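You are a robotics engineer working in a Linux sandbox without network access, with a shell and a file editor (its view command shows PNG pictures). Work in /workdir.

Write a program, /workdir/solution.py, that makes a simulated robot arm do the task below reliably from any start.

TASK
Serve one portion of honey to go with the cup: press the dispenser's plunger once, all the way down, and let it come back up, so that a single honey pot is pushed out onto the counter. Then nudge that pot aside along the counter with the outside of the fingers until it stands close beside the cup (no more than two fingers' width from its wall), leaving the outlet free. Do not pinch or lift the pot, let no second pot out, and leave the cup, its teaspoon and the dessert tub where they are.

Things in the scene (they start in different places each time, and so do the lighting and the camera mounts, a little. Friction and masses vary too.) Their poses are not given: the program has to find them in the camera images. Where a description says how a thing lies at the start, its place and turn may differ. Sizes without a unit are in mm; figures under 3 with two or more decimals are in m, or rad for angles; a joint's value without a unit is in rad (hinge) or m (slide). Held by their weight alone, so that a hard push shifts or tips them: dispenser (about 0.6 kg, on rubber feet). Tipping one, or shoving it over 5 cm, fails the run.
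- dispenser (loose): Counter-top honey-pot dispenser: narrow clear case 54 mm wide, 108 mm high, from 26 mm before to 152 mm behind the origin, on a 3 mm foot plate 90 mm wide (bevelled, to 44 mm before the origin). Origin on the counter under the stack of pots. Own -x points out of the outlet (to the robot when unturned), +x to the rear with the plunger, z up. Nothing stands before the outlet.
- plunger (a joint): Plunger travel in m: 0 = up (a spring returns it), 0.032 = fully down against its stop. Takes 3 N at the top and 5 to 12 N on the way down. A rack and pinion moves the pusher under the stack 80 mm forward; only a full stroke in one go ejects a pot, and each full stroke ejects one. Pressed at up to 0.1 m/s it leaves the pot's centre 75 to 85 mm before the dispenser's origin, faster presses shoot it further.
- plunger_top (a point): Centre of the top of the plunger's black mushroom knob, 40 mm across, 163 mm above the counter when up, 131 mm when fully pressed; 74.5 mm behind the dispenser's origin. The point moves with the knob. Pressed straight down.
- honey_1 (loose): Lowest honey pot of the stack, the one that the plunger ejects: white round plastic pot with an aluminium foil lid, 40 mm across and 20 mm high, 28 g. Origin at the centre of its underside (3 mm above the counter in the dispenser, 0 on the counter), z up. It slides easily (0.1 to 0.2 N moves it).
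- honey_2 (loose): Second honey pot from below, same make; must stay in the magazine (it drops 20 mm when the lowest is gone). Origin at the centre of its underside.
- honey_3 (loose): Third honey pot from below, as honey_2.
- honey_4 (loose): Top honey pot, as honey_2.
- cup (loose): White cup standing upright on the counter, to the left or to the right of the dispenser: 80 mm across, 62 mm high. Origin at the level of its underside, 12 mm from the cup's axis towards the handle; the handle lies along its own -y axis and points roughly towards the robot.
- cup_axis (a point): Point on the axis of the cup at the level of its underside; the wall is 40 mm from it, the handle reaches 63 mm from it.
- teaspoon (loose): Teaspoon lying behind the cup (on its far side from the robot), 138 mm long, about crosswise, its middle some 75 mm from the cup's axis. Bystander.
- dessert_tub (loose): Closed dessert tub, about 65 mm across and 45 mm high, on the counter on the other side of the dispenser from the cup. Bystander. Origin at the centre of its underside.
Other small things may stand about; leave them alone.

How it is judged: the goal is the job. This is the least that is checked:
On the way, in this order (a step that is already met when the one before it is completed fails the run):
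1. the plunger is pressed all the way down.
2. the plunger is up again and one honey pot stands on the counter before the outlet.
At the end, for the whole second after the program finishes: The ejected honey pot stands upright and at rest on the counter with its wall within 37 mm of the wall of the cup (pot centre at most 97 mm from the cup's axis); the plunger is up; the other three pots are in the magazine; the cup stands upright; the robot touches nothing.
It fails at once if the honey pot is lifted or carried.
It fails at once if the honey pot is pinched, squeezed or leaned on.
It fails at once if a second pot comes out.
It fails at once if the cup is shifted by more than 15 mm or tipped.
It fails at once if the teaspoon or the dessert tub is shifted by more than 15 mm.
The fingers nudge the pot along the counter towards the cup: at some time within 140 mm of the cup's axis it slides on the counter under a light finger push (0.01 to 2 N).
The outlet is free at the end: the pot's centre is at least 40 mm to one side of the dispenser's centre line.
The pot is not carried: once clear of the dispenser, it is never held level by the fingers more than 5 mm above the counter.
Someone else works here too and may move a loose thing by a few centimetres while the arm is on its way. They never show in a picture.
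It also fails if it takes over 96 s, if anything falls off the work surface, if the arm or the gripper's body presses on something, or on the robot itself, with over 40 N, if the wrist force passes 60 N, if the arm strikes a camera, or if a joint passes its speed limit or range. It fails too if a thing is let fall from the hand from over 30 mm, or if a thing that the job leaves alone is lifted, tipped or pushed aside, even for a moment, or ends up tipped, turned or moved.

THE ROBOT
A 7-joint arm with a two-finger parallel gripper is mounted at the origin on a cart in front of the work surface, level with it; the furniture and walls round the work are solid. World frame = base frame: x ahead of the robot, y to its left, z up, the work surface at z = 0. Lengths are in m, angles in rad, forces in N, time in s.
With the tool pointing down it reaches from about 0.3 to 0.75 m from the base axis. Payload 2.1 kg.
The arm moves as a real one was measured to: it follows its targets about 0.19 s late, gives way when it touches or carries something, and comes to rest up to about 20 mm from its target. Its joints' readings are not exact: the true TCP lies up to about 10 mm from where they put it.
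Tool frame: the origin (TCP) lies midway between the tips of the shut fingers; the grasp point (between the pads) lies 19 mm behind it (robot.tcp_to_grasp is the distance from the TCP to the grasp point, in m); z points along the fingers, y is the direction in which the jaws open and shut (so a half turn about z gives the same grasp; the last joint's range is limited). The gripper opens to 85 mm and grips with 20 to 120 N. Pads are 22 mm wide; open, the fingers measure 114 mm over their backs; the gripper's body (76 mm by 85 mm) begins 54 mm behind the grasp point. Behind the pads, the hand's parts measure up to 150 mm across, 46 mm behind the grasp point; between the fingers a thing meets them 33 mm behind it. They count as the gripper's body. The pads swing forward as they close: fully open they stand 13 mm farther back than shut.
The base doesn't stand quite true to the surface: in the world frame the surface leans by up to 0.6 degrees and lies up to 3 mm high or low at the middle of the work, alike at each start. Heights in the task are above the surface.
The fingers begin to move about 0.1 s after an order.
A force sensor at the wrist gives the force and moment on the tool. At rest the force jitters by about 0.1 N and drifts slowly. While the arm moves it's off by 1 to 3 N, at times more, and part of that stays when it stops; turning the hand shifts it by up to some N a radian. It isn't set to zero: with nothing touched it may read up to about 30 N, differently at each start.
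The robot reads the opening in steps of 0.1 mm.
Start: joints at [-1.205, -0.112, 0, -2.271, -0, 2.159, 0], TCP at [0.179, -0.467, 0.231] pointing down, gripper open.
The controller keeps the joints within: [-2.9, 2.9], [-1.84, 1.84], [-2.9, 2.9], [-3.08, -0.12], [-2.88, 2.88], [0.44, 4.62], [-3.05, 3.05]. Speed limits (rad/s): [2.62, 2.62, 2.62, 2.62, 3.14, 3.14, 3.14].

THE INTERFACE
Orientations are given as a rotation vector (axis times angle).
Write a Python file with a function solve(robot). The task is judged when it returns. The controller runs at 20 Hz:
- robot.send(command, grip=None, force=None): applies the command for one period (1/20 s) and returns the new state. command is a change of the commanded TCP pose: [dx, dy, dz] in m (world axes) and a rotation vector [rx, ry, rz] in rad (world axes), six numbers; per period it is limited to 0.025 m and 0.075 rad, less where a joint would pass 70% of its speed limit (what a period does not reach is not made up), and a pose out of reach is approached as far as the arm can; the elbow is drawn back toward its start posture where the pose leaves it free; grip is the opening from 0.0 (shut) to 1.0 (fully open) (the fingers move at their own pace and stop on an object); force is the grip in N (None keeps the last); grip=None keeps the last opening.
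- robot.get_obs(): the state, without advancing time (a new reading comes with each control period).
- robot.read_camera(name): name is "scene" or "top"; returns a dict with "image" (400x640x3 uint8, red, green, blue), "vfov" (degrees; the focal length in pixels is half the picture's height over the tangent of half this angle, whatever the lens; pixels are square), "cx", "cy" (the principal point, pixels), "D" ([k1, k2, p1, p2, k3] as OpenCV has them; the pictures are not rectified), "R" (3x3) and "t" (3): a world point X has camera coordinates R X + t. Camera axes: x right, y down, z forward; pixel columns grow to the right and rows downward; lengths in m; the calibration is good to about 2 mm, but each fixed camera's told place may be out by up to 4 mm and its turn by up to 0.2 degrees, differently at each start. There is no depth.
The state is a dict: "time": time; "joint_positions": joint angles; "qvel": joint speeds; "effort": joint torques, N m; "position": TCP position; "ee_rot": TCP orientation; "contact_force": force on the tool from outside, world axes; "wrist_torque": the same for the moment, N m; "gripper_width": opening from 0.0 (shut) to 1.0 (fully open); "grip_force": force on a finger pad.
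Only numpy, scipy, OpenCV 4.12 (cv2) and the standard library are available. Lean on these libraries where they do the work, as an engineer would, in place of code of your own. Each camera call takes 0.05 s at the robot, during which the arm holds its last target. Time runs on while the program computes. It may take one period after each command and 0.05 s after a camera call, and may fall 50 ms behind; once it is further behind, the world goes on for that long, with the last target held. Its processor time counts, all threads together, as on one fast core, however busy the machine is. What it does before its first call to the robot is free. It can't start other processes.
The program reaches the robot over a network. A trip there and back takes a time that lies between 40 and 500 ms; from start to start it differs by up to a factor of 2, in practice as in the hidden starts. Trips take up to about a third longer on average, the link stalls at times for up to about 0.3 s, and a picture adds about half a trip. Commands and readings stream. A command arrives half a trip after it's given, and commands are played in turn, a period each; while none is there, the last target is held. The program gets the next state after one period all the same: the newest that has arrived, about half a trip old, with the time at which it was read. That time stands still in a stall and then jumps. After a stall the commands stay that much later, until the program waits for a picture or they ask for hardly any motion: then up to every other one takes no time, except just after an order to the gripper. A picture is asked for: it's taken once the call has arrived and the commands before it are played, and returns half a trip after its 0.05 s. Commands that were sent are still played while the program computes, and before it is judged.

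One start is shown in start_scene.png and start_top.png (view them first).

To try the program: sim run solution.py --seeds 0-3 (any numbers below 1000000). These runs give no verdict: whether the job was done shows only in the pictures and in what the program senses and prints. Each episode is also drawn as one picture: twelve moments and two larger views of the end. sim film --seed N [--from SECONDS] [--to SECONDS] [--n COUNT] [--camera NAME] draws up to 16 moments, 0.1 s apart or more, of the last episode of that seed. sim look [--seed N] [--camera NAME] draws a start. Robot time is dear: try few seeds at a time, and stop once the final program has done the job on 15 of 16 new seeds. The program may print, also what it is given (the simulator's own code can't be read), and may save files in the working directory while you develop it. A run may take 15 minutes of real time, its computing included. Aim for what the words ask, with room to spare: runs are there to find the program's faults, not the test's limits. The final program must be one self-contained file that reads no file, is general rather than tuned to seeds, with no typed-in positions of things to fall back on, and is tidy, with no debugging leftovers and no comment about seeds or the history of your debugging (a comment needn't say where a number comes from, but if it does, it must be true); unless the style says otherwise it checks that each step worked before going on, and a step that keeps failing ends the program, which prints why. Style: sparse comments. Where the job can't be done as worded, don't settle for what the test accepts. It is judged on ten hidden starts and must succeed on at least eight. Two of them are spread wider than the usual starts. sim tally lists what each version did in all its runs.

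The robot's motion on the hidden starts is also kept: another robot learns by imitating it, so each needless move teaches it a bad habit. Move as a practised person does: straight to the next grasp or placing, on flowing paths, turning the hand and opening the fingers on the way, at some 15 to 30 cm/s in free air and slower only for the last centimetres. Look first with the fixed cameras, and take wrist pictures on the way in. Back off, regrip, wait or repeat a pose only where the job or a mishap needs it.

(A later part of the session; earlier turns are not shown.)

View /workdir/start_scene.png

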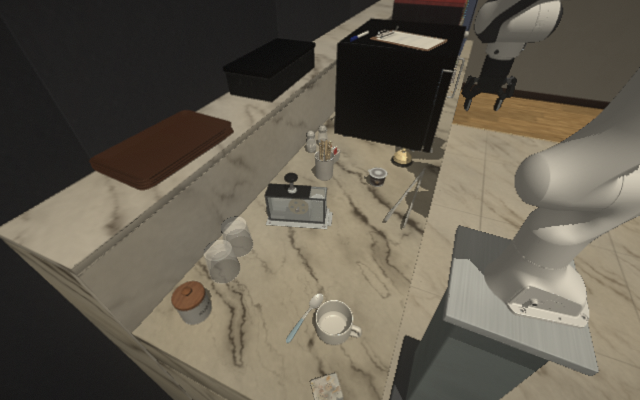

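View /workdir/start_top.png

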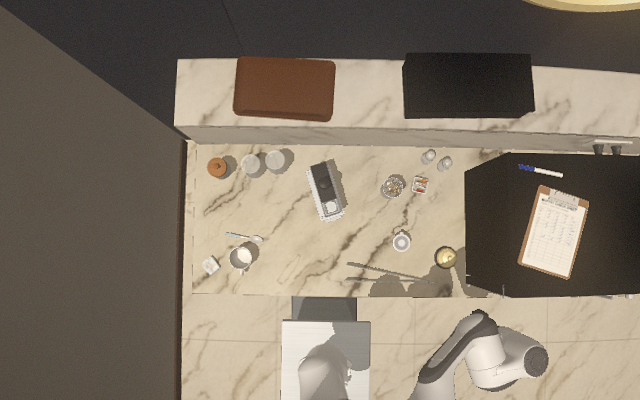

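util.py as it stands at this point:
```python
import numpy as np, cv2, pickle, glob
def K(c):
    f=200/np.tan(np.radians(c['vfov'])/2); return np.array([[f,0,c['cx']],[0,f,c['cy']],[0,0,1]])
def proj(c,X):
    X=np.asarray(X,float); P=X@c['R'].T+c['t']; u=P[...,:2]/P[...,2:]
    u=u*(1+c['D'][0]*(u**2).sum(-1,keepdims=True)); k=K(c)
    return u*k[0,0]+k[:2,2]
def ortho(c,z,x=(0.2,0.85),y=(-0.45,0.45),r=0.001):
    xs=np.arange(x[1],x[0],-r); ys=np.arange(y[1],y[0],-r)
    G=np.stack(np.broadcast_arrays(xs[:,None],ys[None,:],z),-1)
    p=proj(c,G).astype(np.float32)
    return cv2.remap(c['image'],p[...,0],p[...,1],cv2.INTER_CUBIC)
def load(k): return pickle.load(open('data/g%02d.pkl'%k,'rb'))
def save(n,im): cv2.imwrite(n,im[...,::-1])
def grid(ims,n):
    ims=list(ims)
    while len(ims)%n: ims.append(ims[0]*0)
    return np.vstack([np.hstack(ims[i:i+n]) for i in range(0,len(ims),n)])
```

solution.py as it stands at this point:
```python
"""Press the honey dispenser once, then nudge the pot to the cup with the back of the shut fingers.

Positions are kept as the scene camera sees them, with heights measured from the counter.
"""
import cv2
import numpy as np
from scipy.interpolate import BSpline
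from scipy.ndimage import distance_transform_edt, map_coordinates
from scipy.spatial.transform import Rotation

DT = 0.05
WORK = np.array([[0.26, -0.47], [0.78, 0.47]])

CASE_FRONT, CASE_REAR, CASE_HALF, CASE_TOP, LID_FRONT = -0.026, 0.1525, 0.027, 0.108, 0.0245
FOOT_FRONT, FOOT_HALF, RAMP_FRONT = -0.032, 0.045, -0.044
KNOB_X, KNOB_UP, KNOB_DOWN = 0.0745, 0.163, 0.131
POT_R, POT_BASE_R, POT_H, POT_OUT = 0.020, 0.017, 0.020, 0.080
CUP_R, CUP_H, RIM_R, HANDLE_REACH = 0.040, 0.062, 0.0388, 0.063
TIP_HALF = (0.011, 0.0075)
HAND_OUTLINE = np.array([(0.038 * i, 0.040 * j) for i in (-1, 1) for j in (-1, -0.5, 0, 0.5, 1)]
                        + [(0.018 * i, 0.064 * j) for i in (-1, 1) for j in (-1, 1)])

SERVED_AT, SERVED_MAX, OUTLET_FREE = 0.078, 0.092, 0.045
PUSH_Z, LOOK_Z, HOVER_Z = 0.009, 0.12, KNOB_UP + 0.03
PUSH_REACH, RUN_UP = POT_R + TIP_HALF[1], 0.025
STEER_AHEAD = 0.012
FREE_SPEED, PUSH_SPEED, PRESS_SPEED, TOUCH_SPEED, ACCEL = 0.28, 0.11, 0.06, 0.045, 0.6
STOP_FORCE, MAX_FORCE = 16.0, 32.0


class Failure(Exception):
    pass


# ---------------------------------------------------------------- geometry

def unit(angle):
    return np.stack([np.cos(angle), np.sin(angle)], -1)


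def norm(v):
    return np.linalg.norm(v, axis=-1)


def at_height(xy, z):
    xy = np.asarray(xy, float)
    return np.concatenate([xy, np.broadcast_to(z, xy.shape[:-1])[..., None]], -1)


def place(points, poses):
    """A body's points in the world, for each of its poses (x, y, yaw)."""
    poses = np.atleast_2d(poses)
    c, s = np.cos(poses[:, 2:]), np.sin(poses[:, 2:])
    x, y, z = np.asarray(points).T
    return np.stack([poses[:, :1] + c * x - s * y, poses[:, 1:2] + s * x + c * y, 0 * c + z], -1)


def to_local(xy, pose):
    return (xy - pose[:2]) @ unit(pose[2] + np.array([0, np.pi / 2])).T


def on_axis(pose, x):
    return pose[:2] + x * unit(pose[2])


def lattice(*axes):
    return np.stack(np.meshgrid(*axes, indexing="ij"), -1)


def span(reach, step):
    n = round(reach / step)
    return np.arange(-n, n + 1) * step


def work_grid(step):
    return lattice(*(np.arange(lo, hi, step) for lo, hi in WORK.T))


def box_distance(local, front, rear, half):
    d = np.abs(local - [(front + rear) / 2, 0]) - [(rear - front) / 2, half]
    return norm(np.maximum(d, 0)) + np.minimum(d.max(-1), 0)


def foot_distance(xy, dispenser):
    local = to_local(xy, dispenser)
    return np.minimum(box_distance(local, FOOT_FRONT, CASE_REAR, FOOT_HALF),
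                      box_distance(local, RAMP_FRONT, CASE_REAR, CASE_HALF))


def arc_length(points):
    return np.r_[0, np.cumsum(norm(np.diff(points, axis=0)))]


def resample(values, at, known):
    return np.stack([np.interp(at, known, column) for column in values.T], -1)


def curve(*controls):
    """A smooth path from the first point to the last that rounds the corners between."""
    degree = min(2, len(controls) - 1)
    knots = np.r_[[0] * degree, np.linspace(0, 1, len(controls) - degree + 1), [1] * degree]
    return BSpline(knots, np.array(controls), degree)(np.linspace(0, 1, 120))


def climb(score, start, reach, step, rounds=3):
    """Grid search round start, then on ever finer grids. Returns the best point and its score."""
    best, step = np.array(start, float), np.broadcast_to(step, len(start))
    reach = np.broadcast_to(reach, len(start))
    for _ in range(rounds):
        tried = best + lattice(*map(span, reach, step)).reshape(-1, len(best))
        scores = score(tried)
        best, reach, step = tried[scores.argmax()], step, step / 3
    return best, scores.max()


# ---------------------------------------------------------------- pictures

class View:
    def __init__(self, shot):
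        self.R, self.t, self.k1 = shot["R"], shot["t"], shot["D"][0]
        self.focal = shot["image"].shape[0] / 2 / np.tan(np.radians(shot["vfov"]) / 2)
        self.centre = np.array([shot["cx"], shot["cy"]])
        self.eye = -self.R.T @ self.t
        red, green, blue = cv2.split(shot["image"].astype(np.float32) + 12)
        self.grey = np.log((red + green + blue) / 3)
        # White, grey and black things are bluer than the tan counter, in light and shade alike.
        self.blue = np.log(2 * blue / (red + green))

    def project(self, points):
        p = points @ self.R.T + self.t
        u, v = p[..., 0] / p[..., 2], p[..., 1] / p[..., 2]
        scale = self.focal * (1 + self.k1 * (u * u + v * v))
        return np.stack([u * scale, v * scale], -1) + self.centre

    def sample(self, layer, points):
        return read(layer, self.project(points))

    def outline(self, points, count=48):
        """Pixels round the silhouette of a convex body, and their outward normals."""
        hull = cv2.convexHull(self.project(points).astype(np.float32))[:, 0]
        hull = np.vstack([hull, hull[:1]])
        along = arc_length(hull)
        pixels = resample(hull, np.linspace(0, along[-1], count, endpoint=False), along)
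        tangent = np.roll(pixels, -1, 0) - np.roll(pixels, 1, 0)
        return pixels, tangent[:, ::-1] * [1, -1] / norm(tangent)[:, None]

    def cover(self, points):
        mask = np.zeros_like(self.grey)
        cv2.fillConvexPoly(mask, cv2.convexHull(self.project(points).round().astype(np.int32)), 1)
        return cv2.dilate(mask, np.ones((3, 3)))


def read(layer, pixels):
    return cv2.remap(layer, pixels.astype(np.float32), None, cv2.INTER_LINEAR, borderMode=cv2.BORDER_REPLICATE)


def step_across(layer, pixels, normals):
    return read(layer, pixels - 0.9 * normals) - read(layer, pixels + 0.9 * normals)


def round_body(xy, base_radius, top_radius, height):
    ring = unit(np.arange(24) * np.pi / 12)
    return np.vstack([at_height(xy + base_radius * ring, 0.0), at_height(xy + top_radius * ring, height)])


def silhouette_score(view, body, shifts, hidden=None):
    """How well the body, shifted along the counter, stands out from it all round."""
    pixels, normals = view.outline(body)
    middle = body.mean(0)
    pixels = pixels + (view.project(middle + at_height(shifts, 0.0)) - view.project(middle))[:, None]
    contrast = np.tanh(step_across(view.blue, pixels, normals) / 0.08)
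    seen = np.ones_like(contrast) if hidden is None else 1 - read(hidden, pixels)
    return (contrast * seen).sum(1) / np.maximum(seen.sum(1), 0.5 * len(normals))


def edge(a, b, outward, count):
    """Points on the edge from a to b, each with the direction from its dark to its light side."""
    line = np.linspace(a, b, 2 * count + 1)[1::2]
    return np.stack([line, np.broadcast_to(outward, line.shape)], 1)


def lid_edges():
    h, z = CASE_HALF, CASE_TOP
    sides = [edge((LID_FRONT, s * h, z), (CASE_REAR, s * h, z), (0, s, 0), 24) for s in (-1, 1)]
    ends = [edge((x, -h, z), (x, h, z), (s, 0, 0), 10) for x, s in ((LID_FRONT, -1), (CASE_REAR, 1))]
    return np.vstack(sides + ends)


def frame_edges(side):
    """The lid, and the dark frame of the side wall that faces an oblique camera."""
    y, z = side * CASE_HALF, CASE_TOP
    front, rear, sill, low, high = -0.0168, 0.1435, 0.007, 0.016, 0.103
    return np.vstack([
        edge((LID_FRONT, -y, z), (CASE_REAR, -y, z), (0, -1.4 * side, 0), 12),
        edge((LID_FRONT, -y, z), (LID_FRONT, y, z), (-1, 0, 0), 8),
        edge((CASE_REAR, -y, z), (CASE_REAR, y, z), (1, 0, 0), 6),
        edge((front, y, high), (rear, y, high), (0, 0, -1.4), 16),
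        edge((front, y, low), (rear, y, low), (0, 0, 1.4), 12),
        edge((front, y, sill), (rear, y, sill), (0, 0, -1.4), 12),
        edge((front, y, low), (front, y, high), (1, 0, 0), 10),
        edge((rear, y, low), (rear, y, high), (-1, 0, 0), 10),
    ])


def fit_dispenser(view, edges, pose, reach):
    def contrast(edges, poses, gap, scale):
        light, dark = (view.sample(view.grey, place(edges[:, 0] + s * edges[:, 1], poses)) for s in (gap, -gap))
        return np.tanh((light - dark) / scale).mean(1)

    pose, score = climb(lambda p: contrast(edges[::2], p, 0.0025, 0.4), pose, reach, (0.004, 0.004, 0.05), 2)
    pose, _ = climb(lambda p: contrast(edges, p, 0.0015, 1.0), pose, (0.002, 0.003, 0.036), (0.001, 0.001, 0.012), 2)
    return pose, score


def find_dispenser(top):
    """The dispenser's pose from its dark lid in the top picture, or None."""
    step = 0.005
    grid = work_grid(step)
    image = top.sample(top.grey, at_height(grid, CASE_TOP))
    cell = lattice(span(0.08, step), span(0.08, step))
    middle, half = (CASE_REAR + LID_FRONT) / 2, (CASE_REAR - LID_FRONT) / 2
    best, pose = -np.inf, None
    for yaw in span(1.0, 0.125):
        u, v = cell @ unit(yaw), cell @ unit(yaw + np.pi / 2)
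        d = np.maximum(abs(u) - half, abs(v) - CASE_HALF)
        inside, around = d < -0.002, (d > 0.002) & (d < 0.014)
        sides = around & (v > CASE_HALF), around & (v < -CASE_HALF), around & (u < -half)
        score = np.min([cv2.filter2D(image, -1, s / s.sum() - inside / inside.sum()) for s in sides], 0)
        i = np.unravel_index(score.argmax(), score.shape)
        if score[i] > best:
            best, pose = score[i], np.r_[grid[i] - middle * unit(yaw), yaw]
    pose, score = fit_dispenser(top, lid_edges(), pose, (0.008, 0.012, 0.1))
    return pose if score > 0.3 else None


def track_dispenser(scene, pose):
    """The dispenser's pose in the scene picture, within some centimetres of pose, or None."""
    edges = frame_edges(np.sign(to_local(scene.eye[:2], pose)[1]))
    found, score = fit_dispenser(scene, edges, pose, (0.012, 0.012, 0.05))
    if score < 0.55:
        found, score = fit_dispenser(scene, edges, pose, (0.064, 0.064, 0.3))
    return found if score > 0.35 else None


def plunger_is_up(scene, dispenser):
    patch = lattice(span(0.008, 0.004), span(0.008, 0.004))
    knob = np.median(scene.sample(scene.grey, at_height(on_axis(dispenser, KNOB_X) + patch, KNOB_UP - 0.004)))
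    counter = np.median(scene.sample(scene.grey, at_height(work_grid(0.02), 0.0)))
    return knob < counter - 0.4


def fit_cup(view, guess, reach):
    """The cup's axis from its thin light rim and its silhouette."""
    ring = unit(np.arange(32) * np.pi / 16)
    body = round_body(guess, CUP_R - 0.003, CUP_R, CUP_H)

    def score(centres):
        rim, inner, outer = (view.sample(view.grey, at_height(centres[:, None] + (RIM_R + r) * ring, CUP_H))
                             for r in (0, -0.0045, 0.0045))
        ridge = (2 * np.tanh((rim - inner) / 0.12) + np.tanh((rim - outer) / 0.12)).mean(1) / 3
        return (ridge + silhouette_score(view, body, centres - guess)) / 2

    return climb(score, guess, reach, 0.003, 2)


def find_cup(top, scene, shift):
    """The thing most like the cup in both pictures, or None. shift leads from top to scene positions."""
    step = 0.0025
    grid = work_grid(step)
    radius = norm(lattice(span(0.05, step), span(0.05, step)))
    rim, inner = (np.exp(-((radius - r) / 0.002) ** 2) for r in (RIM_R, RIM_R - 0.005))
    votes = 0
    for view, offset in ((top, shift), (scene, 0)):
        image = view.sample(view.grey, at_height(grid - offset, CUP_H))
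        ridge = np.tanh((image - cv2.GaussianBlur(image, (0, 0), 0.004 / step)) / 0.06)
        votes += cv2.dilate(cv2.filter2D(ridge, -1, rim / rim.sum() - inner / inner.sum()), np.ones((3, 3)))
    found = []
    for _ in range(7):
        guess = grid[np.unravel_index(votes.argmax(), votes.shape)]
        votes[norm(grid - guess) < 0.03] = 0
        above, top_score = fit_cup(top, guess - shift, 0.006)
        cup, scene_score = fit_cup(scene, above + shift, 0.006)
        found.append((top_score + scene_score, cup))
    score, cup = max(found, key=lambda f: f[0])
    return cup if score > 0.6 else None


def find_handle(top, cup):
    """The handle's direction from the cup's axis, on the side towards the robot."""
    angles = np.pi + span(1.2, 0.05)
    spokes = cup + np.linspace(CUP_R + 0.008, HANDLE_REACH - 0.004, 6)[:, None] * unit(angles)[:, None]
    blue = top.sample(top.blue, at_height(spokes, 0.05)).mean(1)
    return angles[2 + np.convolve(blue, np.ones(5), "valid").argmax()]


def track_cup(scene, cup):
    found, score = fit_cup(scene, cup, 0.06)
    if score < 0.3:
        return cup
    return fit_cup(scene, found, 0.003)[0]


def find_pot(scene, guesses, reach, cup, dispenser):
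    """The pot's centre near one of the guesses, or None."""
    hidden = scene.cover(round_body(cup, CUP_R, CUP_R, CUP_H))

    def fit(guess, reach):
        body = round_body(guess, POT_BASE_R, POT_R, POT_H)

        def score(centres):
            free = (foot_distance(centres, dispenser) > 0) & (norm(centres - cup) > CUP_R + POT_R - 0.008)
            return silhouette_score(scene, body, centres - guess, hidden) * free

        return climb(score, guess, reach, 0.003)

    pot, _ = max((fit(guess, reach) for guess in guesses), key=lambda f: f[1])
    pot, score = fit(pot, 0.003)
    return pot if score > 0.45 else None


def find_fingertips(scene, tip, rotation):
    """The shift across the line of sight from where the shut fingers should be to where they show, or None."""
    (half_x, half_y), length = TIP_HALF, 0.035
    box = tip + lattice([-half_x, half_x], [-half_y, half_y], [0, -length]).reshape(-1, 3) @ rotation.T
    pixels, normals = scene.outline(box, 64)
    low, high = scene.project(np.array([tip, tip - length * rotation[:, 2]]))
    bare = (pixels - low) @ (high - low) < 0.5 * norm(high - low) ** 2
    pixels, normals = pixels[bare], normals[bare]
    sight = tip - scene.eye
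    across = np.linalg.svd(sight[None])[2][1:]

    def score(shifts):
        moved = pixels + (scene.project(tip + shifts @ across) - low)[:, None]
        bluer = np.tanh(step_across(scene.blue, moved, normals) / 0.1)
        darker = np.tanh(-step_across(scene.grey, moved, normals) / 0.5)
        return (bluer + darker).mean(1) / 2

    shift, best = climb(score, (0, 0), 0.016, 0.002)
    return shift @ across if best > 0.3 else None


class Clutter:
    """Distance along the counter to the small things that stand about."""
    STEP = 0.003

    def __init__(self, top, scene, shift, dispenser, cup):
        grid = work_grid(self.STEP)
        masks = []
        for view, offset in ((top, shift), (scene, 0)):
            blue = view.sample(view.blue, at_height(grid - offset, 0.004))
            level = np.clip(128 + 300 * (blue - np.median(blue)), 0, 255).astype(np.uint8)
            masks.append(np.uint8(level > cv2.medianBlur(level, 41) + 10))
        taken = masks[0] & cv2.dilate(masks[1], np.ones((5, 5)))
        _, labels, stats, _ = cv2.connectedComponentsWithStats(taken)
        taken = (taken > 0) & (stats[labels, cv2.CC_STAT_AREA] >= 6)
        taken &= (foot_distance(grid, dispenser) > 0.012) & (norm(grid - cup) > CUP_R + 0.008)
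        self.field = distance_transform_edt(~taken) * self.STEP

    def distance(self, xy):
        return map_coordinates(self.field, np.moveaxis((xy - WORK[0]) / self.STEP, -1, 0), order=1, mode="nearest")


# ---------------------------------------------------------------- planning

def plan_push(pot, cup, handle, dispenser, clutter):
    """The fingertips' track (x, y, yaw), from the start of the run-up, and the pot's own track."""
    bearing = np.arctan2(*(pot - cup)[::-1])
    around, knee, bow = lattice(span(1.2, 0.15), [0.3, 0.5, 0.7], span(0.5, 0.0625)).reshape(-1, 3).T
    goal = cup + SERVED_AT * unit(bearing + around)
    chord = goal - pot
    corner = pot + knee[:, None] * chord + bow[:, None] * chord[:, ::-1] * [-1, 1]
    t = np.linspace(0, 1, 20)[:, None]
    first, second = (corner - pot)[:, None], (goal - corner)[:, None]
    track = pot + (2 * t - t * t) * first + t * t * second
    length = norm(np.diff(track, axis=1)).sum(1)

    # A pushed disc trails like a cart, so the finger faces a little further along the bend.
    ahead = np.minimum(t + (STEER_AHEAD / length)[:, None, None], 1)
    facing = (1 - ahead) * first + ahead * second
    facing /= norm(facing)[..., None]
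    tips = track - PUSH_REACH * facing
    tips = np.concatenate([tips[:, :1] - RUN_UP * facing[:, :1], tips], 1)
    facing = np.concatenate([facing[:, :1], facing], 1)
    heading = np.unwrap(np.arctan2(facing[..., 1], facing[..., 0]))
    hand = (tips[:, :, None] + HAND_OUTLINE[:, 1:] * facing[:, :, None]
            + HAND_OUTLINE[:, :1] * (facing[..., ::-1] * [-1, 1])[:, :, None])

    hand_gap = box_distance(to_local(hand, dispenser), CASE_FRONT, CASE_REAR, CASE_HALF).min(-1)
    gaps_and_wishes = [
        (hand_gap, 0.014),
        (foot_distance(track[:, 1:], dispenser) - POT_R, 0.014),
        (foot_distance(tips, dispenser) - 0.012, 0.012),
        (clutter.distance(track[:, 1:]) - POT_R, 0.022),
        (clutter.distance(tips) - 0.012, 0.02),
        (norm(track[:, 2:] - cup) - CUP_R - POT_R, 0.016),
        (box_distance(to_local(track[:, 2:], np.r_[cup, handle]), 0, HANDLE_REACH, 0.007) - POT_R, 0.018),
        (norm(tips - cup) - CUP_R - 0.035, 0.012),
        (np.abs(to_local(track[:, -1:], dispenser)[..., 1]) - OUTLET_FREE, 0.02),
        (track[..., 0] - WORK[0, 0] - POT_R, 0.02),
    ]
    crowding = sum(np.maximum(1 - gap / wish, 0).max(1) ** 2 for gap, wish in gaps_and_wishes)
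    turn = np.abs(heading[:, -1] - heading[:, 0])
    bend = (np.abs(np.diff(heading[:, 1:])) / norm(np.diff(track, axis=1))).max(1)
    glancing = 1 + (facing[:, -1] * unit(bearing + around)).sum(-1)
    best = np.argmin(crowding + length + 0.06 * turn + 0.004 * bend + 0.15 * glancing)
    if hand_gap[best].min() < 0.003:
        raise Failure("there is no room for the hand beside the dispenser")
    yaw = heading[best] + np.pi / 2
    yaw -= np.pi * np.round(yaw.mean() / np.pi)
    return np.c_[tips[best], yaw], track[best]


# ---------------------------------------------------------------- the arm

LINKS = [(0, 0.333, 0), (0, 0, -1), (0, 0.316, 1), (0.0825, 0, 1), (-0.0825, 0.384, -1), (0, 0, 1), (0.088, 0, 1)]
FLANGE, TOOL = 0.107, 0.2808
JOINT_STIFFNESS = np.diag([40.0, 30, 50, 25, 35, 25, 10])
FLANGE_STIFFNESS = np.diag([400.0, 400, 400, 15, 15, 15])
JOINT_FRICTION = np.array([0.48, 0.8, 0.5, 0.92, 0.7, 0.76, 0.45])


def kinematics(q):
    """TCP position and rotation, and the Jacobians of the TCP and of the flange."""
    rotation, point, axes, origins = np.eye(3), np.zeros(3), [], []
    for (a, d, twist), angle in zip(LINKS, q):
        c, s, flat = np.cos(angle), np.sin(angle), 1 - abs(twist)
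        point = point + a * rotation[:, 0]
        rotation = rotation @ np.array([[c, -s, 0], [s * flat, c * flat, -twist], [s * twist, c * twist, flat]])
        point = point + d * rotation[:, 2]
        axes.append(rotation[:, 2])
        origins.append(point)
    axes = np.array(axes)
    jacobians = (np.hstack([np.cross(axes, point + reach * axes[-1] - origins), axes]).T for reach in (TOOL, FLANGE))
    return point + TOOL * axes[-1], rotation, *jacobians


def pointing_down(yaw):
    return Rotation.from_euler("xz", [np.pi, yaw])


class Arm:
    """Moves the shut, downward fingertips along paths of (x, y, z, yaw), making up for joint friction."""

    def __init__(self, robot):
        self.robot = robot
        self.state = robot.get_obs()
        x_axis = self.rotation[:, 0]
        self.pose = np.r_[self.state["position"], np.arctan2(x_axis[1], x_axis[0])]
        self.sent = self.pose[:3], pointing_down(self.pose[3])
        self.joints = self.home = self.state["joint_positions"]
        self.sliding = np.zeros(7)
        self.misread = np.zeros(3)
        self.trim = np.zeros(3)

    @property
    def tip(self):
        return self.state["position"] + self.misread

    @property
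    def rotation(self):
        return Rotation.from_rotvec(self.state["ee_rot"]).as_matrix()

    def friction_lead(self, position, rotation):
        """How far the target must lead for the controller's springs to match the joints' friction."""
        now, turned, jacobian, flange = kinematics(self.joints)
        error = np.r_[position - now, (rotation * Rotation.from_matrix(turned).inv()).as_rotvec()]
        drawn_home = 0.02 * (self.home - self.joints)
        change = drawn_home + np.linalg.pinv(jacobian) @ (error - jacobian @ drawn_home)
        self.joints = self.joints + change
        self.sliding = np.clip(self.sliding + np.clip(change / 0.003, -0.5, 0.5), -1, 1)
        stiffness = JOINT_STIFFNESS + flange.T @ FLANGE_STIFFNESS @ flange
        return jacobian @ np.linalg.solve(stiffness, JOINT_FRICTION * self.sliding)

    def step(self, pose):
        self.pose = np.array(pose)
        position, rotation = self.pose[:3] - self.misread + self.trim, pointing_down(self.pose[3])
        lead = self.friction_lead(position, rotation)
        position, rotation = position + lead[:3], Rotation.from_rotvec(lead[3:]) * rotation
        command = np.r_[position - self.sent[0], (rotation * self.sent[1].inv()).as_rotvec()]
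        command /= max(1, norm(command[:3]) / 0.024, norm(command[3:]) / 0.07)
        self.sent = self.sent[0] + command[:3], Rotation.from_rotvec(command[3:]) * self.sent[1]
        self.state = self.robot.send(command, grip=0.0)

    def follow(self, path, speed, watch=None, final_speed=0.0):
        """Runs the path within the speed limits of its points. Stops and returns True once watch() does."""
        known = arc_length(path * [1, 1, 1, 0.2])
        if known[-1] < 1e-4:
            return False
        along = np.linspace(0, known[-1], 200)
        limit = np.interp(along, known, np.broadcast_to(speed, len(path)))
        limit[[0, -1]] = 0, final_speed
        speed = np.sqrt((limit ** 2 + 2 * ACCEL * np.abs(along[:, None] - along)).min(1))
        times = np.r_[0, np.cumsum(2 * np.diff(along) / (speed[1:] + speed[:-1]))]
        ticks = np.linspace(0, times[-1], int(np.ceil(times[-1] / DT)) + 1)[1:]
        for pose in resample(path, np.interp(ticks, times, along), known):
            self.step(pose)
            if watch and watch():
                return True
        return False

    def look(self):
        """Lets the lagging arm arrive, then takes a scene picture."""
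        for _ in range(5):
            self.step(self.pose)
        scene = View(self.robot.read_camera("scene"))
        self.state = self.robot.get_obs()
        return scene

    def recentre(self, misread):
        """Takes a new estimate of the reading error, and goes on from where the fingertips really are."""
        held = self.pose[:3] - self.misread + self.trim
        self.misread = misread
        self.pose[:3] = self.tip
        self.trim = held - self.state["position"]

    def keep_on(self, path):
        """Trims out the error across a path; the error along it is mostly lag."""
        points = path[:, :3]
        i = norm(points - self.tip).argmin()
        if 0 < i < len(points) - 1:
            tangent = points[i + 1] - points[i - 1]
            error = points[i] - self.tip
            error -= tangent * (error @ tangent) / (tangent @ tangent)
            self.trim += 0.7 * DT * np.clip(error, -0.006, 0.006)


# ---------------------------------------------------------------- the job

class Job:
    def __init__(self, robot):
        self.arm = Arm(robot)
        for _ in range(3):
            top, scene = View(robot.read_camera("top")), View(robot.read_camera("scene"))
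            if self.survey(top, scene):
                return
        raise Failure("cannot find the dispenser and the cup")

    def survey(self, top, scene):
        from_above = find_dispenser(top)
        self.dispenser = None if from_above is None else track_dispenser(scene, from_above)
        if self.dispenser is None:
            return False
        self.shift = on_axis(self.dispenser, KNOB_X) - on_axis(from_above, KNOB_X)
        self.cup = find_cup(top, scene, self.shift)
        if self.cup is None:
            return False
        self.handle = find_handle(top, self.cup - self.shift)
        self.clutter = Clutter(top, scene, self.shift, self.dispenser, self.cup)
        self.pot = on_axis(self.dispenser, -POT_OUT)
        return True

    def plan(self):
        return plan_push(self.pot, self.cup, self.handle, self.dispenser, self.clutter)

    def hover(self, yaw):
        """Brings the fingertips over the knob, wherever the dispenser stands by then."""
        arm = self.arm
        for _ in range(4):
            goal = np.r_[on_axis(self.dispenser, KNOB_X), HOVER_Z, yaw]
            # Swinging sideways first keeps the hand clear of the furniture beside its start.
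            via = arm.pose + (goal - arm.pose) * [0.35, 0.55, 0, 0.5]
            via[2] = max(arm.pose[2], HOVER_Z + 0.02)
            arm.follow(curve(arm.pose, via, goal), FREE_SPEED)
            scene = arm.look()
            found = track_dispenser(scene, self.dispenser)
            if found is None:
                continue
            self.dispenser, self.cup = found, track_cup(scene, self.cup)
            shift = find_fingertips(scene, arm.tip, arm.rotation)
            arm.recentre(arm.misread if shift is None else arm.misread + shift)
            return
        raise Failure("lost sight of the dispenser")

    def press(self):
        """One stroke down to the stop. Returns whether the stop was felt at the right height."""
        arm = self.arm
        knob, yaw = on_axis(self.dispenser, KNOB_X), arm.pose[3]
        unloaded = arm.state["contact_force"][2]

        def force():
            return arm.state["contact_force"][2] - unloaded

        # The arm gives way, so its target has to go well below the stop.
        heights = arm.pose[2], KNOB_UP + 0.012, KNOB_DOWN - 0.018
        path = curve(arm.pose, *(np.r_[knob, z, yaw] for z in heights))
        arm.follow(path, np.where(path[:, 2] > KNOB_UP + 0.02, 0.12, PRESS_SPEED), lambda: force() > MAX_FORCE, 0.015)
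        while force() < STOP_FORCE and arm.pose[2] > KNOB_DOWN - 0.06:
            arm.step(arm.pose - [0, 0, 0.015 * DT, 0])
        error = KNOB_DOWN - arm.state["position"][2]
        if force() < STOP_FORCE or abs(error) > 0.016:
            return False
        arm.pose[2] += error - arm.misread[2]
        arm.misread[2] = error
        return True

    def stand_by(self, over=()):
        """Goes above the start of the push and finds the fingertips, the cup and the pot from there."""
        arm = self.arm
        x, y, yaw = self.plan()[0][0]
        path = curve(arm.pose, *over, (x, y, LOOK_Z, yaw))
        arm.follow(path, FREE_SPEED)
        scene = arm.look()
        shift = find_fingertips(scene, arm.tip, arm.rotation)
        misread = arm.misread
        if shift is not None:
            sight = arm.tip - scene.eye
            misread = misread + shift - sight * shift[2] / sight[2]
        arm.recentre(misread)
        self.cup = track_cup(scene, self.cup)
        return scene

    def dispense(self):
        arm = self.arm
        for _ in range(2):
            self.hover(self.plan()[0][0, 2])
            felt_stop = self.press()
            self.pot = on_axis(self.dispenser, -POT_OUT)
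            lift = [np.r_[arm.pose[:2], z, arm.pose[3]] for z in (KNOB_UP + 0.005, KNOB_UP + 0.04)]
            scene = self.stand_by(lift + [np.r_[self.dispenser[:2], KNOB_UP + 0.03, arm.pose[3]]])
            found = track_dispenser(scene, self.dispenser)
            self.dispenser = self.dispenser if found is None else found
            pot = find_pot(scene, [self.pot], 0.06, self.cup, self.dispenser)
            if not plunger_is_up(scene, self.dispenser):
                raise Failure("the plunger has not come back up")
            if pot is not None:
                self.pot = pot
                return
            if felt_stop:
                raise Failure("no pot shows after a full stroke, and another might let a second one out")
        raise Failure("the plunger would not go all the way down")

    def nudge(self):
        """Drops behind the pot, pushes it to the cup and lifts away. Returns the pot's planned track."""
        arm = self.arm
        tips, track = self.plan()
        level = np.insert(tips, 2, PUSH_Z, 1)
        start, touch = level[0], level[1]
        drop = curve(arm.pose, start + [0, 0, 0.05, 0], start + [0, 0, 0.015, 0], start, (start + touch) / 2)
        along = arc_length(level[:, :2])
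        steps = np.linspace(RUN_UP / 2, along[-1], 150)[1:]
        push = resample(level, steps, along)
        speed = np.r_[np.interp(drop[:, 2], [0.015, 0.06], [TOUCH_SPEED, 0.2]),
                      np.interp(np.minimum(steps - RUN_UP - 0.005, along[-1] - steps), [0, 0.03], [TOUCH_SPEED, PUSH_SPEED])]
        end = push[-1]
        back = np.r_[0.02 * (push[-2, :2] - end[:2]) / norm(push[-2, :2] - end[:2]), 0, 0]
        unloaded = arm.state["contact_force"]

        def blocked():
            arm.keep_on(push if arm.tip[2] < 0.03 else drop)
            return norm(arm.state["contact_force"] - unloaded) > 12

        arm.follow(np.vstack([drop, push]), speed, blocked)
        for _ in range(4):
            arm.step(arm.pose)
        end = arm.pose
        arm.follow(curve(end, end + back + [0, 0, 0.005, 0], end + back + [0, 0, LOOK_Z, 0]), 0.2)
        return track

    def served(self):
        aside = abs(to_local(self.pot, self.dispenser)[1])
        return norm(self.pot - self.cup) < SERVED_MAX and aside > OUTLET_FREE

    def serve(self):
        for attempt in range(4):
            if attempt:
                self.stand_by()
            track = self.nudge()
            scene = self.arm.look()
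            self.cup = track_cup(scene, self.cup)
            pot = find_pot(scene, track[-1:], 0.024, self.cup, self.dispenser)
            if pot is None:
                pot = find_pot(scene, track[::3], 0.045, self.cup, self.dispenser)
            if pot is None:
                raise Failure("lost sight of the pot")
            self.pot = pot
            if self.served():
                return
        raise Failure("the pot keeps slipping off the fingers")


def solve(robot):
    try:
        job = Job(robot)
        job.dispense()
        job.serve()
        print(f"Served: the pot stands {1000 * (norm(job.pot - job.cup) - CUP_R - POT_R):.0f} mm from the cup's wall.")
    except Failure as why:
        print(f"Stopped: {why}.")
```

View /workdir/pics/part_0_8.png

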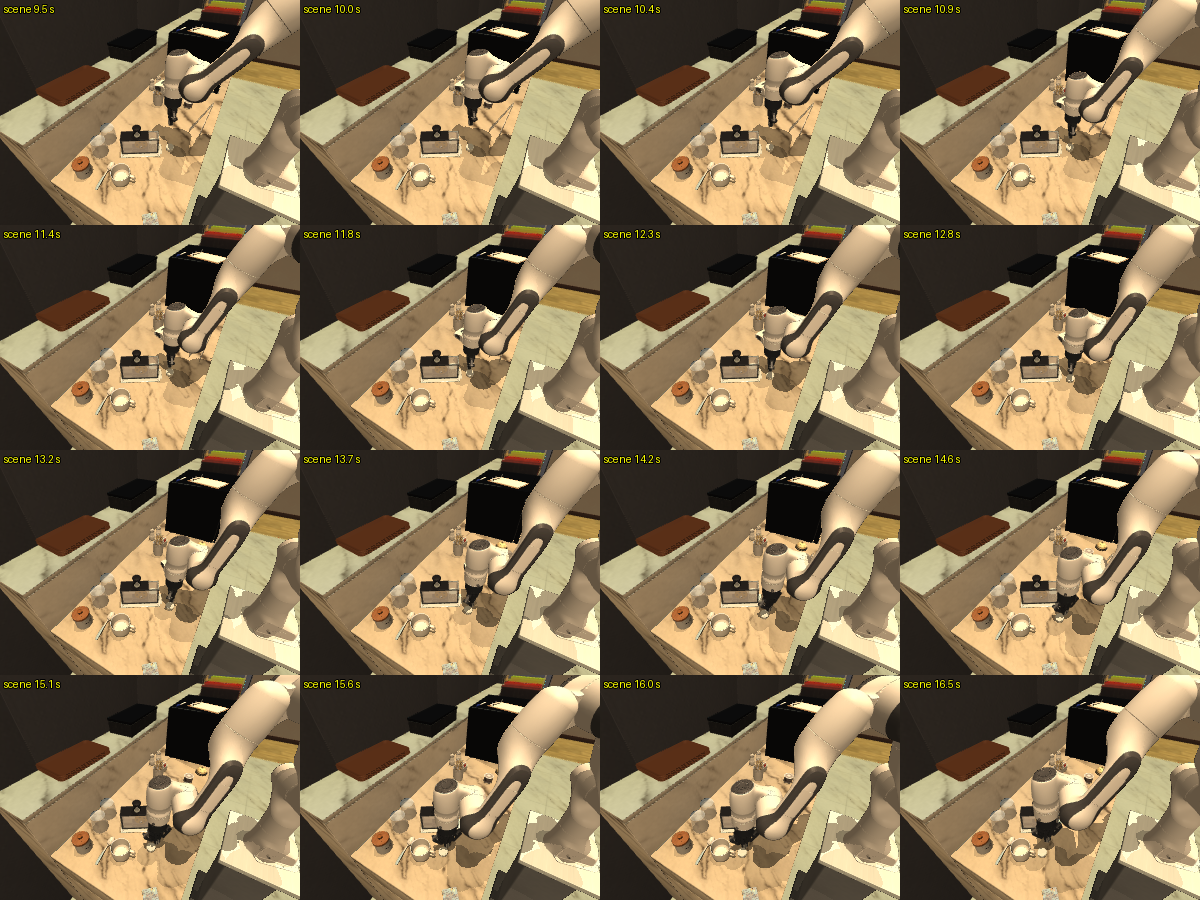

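```bash
cd /workdir; cat > t8.py <<'E'
from util import pickle,glob
from solution import *
np.set_printoptions(suppress=True,linewidth=220,precision=3)
for w in ([0,0,1,0,0,0,0],[0,0,1,0,1,0,0]):
 for g in (.02,.03,.04,.05,.07):
  out=[]
  for f in glob.glob('data/r_*'):
    LOG,SH,EV,J=pickle.load(open(f,'rb')); q=home=LOG[0][4]['joint_positions']; Q=[]
    for pose,mis,trim,_,st in LOG:
        now,turned,jac,_=kinematics(q); e=np.r_[pose[:3]-mis+trim-now,(pointing_down(pose[3])*Rotation.from_matrix(turned).inv()).as_rotvec()]
        d=g*(home-q)*w; q=q+d+np.linalg.pinv(jac)@(e-jac@d); Q.append(q)
    A=np.array([l[4]['joint_positions'] for l in LOG]); out.append(np.abs(np.array(Q)[:-11,2]-A[11:,2]).mean())
  print(w,g,np.array(out))
E
python3 t8.py
```

```text
[0, 0, 1, 0, 0, 0, 0] 0.02 [0.066 0.094 0.072]
[0, 0, 1, 0, 0, 0, 0] 0.03 [0.025 0.035 0.023]
[0, 0, 1, 0, 0, 0, 0] 0.04 [0.015 0.007 0.014]
[0, 0, 1, 0, 0, 0, 0] 0.05 [0.025 0.021 0.03 ]
[0, 0, 1, 0, 0, 0, 0] 0.07 [0.04  0.044 0.052]
[0, 0, 1, 0, 1, 0, 0] 0.02 [0.053 0.058 0.061]
[0, 0, 1, 0, 1, 0, 0] 0.03 [0.019 0.012 0.017]
[0, 0, 1, 0, 1, 0, 0] 0.04 [0.018 0.019 0.019]
[0, 0, 1, 0, 1, 0, 0] 0.05 [0.03  0.036 0.035]
[0, 0, 1, 0, 1, 0, 0] 0.07 [0.044 0.055 0.056]
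```

```bash
cd /workdir; python3 - <<'E'
s=open('solution.py').read()
s=s.replace("drawn_home = 0.02 * (self.home - self.joints)","drawn_home = ELBOW_RETURN * (self.home - self.joints)")
s=s.replace("JOINT_FRICTION = np.array([0.48, 0.8, 0.5, 0.92, 0.7, 0.76, 0.45])\n","JOINT_FRICTION = np.array([0.48, 0.8, 0.5, 0.92, 0.7, 0.76, 0.45])\nELBOW_RETURN = np.array([0, 0, 0.04, 0, 0, 0, 0])\n")
s=s.replace("STEER_AHEAD = 0.012","STEER_AHEAD = 0.02").replace("0.28, 0.11, 0.06, 0.045","0.28, 0.12, 0.05, 0.045")
s=s.replace('''        def force():
            return arm.state["contact_force"][2] - unloaded
''','''        def force():
            return arm.steady_force[2] - unloaded
''')
s=s.replace('''        self.trim = np.zeros(3)

''','''        self.trim = np.zeros(3)
        self.forces = deque([self.state["contact_force"]], maxlen=3)

    @property
    def steady_force(self):
        return np.median(self.forces, 0)

''',1)
s=s.replace('''grip=0.0)
''','''grip=0.0)
        self.forces.append(self.state["contact_force"])
''')
s=s.replace("import cv2\n","from collections import deque\n\nimport cv2\n")
s=s.replace('norm(arm.state["contact_force"] - unloaded)','norm(arm.steady_force - unloaded)')
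open('solution.py','w').write(s)
E
python3 mk.py; python3 - <<'E'
s=open('/workdir/dbg.py').read()
s=s.replace("        arm.follow(np.vstack([drop, push]), speed, blocked)\n","""        full=np.vstack([drop, push]); cuts=[0,145,175,205,235,len(full)-1]
        for a,b in zip(cuts,cuts[1:]):
            arm.follow(full[a:b+1], speed[a:b+1], blocked); sc=arm.look()
            n=-arm.rotation[:2,1]*np.sign(-arm.rotation[:2,1]@(full[b,:2]-full[b-1,:2]))
            p=find_pot(sc,[arm.tip[:2]+.0275*n],.015,self.cup,self.dispenser); sh=find_fingertips(sc,arm.tip,arm.rotation)
            if p is not None: P('MID yaw',full[b,3],'along',(p-arm.tip[:2])@n*1000,'left',(p-arm.tip[:2])@[-n[1],n[0]]*1000)
""")
open('/workdir/dbg2.py','w').write(s)
E
sim run dbg2.py --seeds 8,7
```

```text
seed 8: ran (23.99 s, 0.25 s of it while the program computed)
  peaks (forces smoothed over 0.04 s; joint_speed as a share of its limit): {'wrist_N': 19.84, 'joint_speed': 0.36}
  printed:
    0 disp [0.476 0.129 0.537] 0.905
    0 disp [0.482 0.131 0.549] 0.86
    0 start [0.482 0.131 0.549] [0.532 0.337]
    4.8 disp [0.482 0.131 0.549] 0.868
    4.8 cup [0.532 0.337] 0.629
    4.8 finger [-3.369 -0.547 -1.424] 0.499
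    7.6 stop -5.747 16.355
    9.4 finger [-0.138 -1.255  1.19 ] 0.739
    9.4 cup [0.532 0.337] 0.627
    9.4 disp [0.485 0.133 0.541] 0.87
    9.4 pot [0.413 0.089] 0.786
    9.4 push [0.413 0.089] [0.479 0.28 ] turn -1.232 misread [-3.148 -2.971 -5.747] trim [-1.939  2.341  4.399] out [-84.17   -0.465]
    12.9 pot [0.399 0.122] 0.681
    12.9 finger [ 1.4   -0.717  0.829] 0.401
    12.9 MID yaw 0.129 along 33.624 left 0.524
    14.9 pot [0.397 0.168] 0.695
    14.9 finger [ 0.723 -0.353  0.377] 0.376
    14.9 MID yaw -0.312 along 34.402 left 3.593
    16.6 pot [0.413 0.211] 0.661
    16.6 finger [-0.648 -0.6    0.244] 0.302
    16.6 MID yaw -0.602 along 33.547 left 5.331
    18.1 pot [0.441 0.251] 0.655
    18.1 finger [-1.761 -9.742  5.034] 0.273
    18.1 MID yaw -0.766 along 33.309 left 6.465
    19.8 pot [0.478 0.289] 0.611
    19.8 finger [ -1.836 -10.25    4.61 ] 0.332
    19.8 MID yaw -0.824 along 32.022 left 5.811
    21.9 cup [0.532 0.337] 0.624
    21.9 pot [0.478 0.289] 0.79
    21.9 end-goal [-0.667  9.   ] lateral 6.968
    Served: the pot stands 12 mm from the cup's wall.
    /workdir/data/r_5320_3370.pkl
seed 7: ran (22.18 s, 0.23 s of it while the program computed)
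  peaks (forces smoothed over 0.04 s; joint_speed as a share of its limit): {'wrist_N': 20.38, 'joint_speed': 0.41}
  printed:
    0 disp [ 0.558 -0.086 -0.054] 0.779
    0 disp [ 0.553 -0.083 -0.067] 0.763
    0 start [ 0.553 -0.083 -0.067] [0.468 0.311]
    4.1 disp [ 0.553 -0.083 -0.067] 0.786
    4.1 cup [0.469 0.31 ] 0.56
    4.1 finger [-6.875  0.784 -6.283] 0.525
    7.0 stop -6.072 16.197
    8.8 finger [-0.798  1.173 -1.836] 0.697
    8.8 cup [0.469 0.31 ] 0.56
    8.8 disp [ 0.554 -0.082 -0.071] 0.778
    8.8 pot [ 0.475 -0.081] 0.825
    8.8 push [ 0.475 -0.081] [0.482 0.233] turn 0.0 misread [-8.357  4.364 -6.072] trim [-1.576  2.288  3.803] out [-78.362  -4.548]
    11.8 pot [ 0.477 -0.029] 0.732
    11.8 finger [-0.904 -1.936  1.626] 0.41
    11.8 MID yaw -0.021 along 32.833 left 0.083
    13.5 pot [0.477 0.037] 0.745
    13.5 finger [-0.856 -2.885  2.284] 0.391
    13.5 MID yaw -0.021 along 32.151 left 1.072
    15.1 pot [0.476 0.102] 0.782
    15.1 finger [-0.881 -3.574  2.539] 0.384
    15.1 MID yaw -0.021 along 30.802 left 2.051
    16.6 pot [0.477 0.167] 0.778
    16.6 finger [-0.67  -4.152  2.646] 0.334
    16.6 MID yaw -0.021 along 30.114 left 3.375
    18.2 pot [0.477 0.236] 0.734
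    18.2 finger [-0.598 -4.438  2.392] 0.323
    18.2 MID yaw -0.021 along 29.411 left 5.366
    20.2 cup [0.468 0.311] 0.521
    20.2 pot [0.477 0.236] 0.869
    20.2 end-goal [-5.     3.333] lateral 5.068
    Served: the pot stands 15 mm from the cup's wall.
    /workdir/data/r_4680_3105.pkl
seed 7 drawn, picture: /workdir/pics/film_19_7.png
seed 8 drawn, picture: /workdir/pics/film_19_8.png
2 run
```

```bash
cd /workdir; sed -i 's/PUSH_REACH, RUN_UP = POT_R + TIP_HALF\[1\], 0.025/PUSH_REACH, RUN_UP = POT_R + 0.013, 0.022/' solution.py; python3 mk.py; sim run dbg.py --seeds 20-27 | grep -v drawn
```

```text
seed 20: ran (15.86 s, 0.25 s of it while the program computed)
  peaks (forces smoothed over 0.04 s; joint_speed as a share of its limit): {'wrist_N': 20.97, 'joint_speed': 0.41}
  printed:
    0 disp [ 0.514  0.013 -0.196] 0.961
    0 disp [ 0.514  0.013 -0.192] 0.794
    0 start [ 0.514  0.013 -0.192] [0.527 0.311]
    4.0 disp [ 0.514  0.013 -0.192] 0.786
    4.0 cup [0.527 0.311] 0.622
    4.0 finger [-5.511 -1.593 -1.687] 0.629
    6.6 stop -5.984 16.591
    8.3 finger [-2.888 -3.307  2.937] 0.833
    8.3 cup [0.526 0.315] 0.295
    8.3 disp [ 0.516  0.013 -0.193] 0.796
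    8.3 pot [0.437 0.028] 0.778
    8.3 push [0.437 0.028] [0.492 0.241] turn 0.0 misread [-7.602 -8.204 -5.984] trim [-0.761  1.655  2.756] out [-80.327  -0.117]
    14.0 cup [0.528 0.313] 0.475
    14.0 pot [0.491 0.247] 0.8
    14.0 end-goal [-1.     6.667] lateral 2.656
    Served: the pot stands 15 mm from the cup's wall.
    /workdir/data/r_5280_3125.pkl
seed 21: ran (15.03 s, 0.26 s of it while the program computed)
  peaks (forces smoothed over 0.04 s; joint_speed as a share of its limit): {'wrist_N': 20.56, 'joint_speed': 0.4}
  printed:
    0 disp [ 0.528 -0.062 -0.233] 0.761
    0 disp [ 0.526 -0.07  -0.221] 0.794
    0 start [ 0.526 -0.07  -0.221] [0.447 0.15 ]
    3.9 disp [ 0.526 -0.07  -0.221] 0.801
    3.9 cup [0.446 0.152] 0.539
    3.9 finger [-3.958 -0.262 -2.124] 0.712
    6.5 stop -6.308 16.167
    8.2 finger [-1.706 -2.471  2.459] 0.561
    8.2 cup [0.447 0.15 ] 0.613
    8.2 disp [ 0.527 -0.07  -0.218] 0.826
    8.2 pot [ 0.449 -0.054] 0.885
    8.2 push [ 0.449 -0.054] [0.436 0.073] turn 0.0 misread [-4.932 -5.685 -6.308] trim [-1.577  1.727  3.433] out [-79.711  -1.035]
    13.1 cup [0.447 0.152] 0.417
    13.1 pot [0.434 0.079] 0.878
    13.1 end-goal [-2.667  6.333] lateral 2.006
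    Served: the pot stands 14 mm from the cup's wall.
    /workdir/data/r_4470_1520.pkl
seed 22: ran (17.04 s, 0.27 s of it while the program computed)
  peaks (forces smoothed over 0.04 s; joint_speed as a share of its limit): {'wrist_N': 21.5, 'joint_speed': 0.41}
  printed:
    0 disp [0.5   0.086 0.137] 0.893
    0 disp [0.496 0.092 0.142] 0.813
    0 start [0.496 0.092 0.142] [0.525 0.357]
    4.3 disp [0.496 0.092 0.142] 0.821
    4.3 cup [0.525 0.357] 0.592
    4.3 finger [-8.75  -1.017 -4.454] 0.493
    7.2 stop -5.638 16.343
    8.9 finger [-1.808  1.3   -1.854] 0.668
    8.9 cup [0.525 0.357] 0.573
    8.9 disp [0.498 0.092 0.142] 0.826
    8.9 pot [0.42  0.078] 0.872
    8.9 push [0.42  0.078] [0.468 0.303] turn -0.661 misread [-11.07    2.213  -5.638] trim [-1.021  1.34   2.851] out [-79.104  -3.158]
    15.2 cup [0.525 0.357] 0.56
    15.2 pot [0.467 0.302] 0.89
    15.2 end-goal [-1.    -0.667] lateral 0.503
    Served: the pot stands 19 mm from the cup's wall.
    /workdir/data/r_5245_3570.pkl
seed 23: ran (17.53 s, 0.27 s of it while the program computed)
  peaks (forces smoothed over 0.04 s; joint_speed as a share of its limit): {'wrist_N': 23.12, 'joint_speed': 0.4}
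  printed:
    0 disp [ 0.511 -0.002  0.019] 0.962
    0 disp [0.506 0.002 0.011] 0.882
    0 start [0.506 0.002 0.011] [0.438 0.319]
    4.3 disp [0.506 0.002 0.011] 0.887
    4.3 cup [0.438 0.319] 0.61
    4.3 finger [-7.361 -0.212 -4.343] 0.635
    7.3 stop -5.959 17.174
    9.1 finger [-2.493 -0.422 -0.167] 0.622
    9.1 cup [0.438 0.319] 0.611
    9.1 disp [0.508 0.001 0.011] 0.88
    9.1 pot [ 0.428 -0.   ] 0.809
    9.1 push [ 0.428 -0.   ] [0.436 0.241] turn 0.0 misread [-9.897 -0.444 -5.959] trim [-1.139  1.58   2.768] out [-80.008  -0.667]
    15.3 cup [0.438 0.319] 0.549
    15.3 pot [0.431 0.241] 0.811
    15.3 end-goal [-4.333  0.333] lateral 4.342
    Served: the pot stands 18 mm from the cup's wall.
    /workdir/data/r_4380_3190.pkl
seed 24: stopped at 3.53 s: the program stopped with an error, or used up its computing time (3.53 s, 0.31 s of it while the program computed)
  peaks (forces smoothed over 0.04 s; joint_speed as a share of its limit): {'wrist_N': 0.04, 'joint_speed': 0.0}
  printed:
    Traceback (most recent call last):
      File "/workdir/dbg.py", line 715, in solve
        solve0(Proxy(robot)); job=EV.pop(0)[1]; arm=job.arm
                                  ~~~~~~^^^
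    IndexError: pop from empty list
    0 disp [ 0.459 -0.487  0.025] 0.554
    0 disp [ 0.466 -0.484 -0.074] 0.09
    0 disp [ 0.511 -0.554  0.008] 0.226
    0 disp [ 0.477 -0.483 -0.002] 0.608
    0 disp [ 0.471 -0.471  0.003] 0.091
    0 disp [ 0.424 -0.415  0.332] 0.206
    0 disp [ 0.473 -0.485  0.018] 0.517
    0 disp [ 0.461 -0.492  0.105] 0.08
    0 disp [ 0.504 -0.555  0.016] 0.197
    Stopped: cannot find the dispenser and the cup.
seed 25: ran (16.37 s, 0.26 s of it while the program computed)
  peaks (forces smoothed over 0.04 s; joint_speed as a share of its limit): {'wrist_N': 19.26, 'joint_speed': 0.33}
  printed:
    0 disp [ 0.51  -0.017 -0.392] 0.885
    0 disp [ 0.505 -0.016 -0.396] 0.807
    0 start [ 0.505 -0.016 -0.396] [ 0.477 -0.296]
    3.8 disp [ 0.505 -0.016 -0.396] 0.805
    3.8 cup [ 0.478 -0.295] 0.503
    3.8 finger [-10.111  -1.143  -4.89 ] 0.601
    6.5 stop -6.085 16.031
    8.2 finger [-1.333 -1.274  0.775] 0.733
    8.2 cup [ 0.473 -0.252] 0.128
    8.2 disp [ 0.509 -0.016 -0.396] 0.795
    8.2 pot [0.434 0.012] 0.83
    8.2 push [0.434 0.012] [ 0.434 -0.23 ] turn 0.663 misread [-11.201  -3.143  -6.085] trim [-1.612  0.486  5.788] out [-79.893  -2.846]
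    14.5 cup [ 0.474 -0.297] 0.265
    14.5 pot [ 0.44  -0.222] 0.786
    14.5 end-goal [5.333 8.   ] lateral 7.711
    Served: the pot stands 22 mm from the cup's wall.
    /workdir/data/r_4780_2949.pkl
seed 26: ran (19.26 s, 0.26 s of it while the program computed)
  peaks (forces smoothed over 0.04 s; joint_speed as a share of its limit): {'wrist_N': 20.96, 'joint_speed': 0.44}
  printed:
    0 disp [ 0.574 -0.049 -0.287] 0.85
    0 disp [ 0.575 -0.042 -0.295] 0.747
    0 start [ 0.575 -0.042 -0.295] [0.368 0.361]
    4.1 disp [ 0.575 -0.042 -0.291] 0.839
    4.1 cup [0.368 0.361] 0.607
    4.1 finger [-3.459  3.807 -8.041] 0.685
    7.3 stop -5.502 16.259
    9.0 finger [-3.374  1.159 -2.796] 0.697
    9.0 cup [0.368 0.361] 0.598
    9.0 disp [ 0.576 -0.042 -0.295] 0.741
    9.0 pot [ 0.501 -0.023] 0.795
    9.0 push [ 0.501 -0.023] [0.404 0.292] turn 1.492 misread [-7.956  8.441 -5.502] trim [-1.89   1.387  3.323] out [-77.021  -3.248]
    17.2 cup [0.368 0.361] 0.577
    17.2 pot [0.4   0.283] 0.864
    17.2 end-goal [-4.667 -9.   ] lateral 10.047
    Served: the pot stands 24 mm from the cup's wall.
    /workdir/data/r_3680_3610.pkl
seed 27: ran (18.14 s, 0.27 s of it while the program computed)
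  peaks (forces smoothed over 0.04 s; joint_speed as a share of its limit): {'wrist_N': 22.49, 'joint_speed': 0.45}
  printed:
    0 disp [0.603 0.017 0.037] 0.915
    0 disp [0.6   0.025 0.041] 0.871
    0 start [0.6   0.025 0.041] [0.52  0.342]
    4.5 disp [0.6   0.025 0.041] 0.871
    4.5 cup [0.52  0.342] 0.586
    4.5 finger [-4.186  2.422 -6.108] 0.624
    8.0 stop -5.408 17.533
    9.8 finger [-1.83   1.062 -1.967] 0.83
    9.8 cup [0.52  0.342] 0.584
    9.8 disp [0.601 0.025 0.045] 0.868
    9.8 pot [0.523 0.02 ] 0.849
    9.8 push [0.523 0.02 ] [0.509 0.264] turn -0.0 misread [-6.816  5.75  -5.408] trim [-2.308  2.41   3.316] out [-78.091  -1.767]
    15.9 cup [0.52  0.343] 0.525
    15.9 pot [0.504 0.264] 0.87
    15.9 end-goal [-4.667  0.   ] lateral 4.659
    Served: the pot stands 20 mm from the cup's wall.
    /workdir/data/r_5195_3425.pkl
8 run
```

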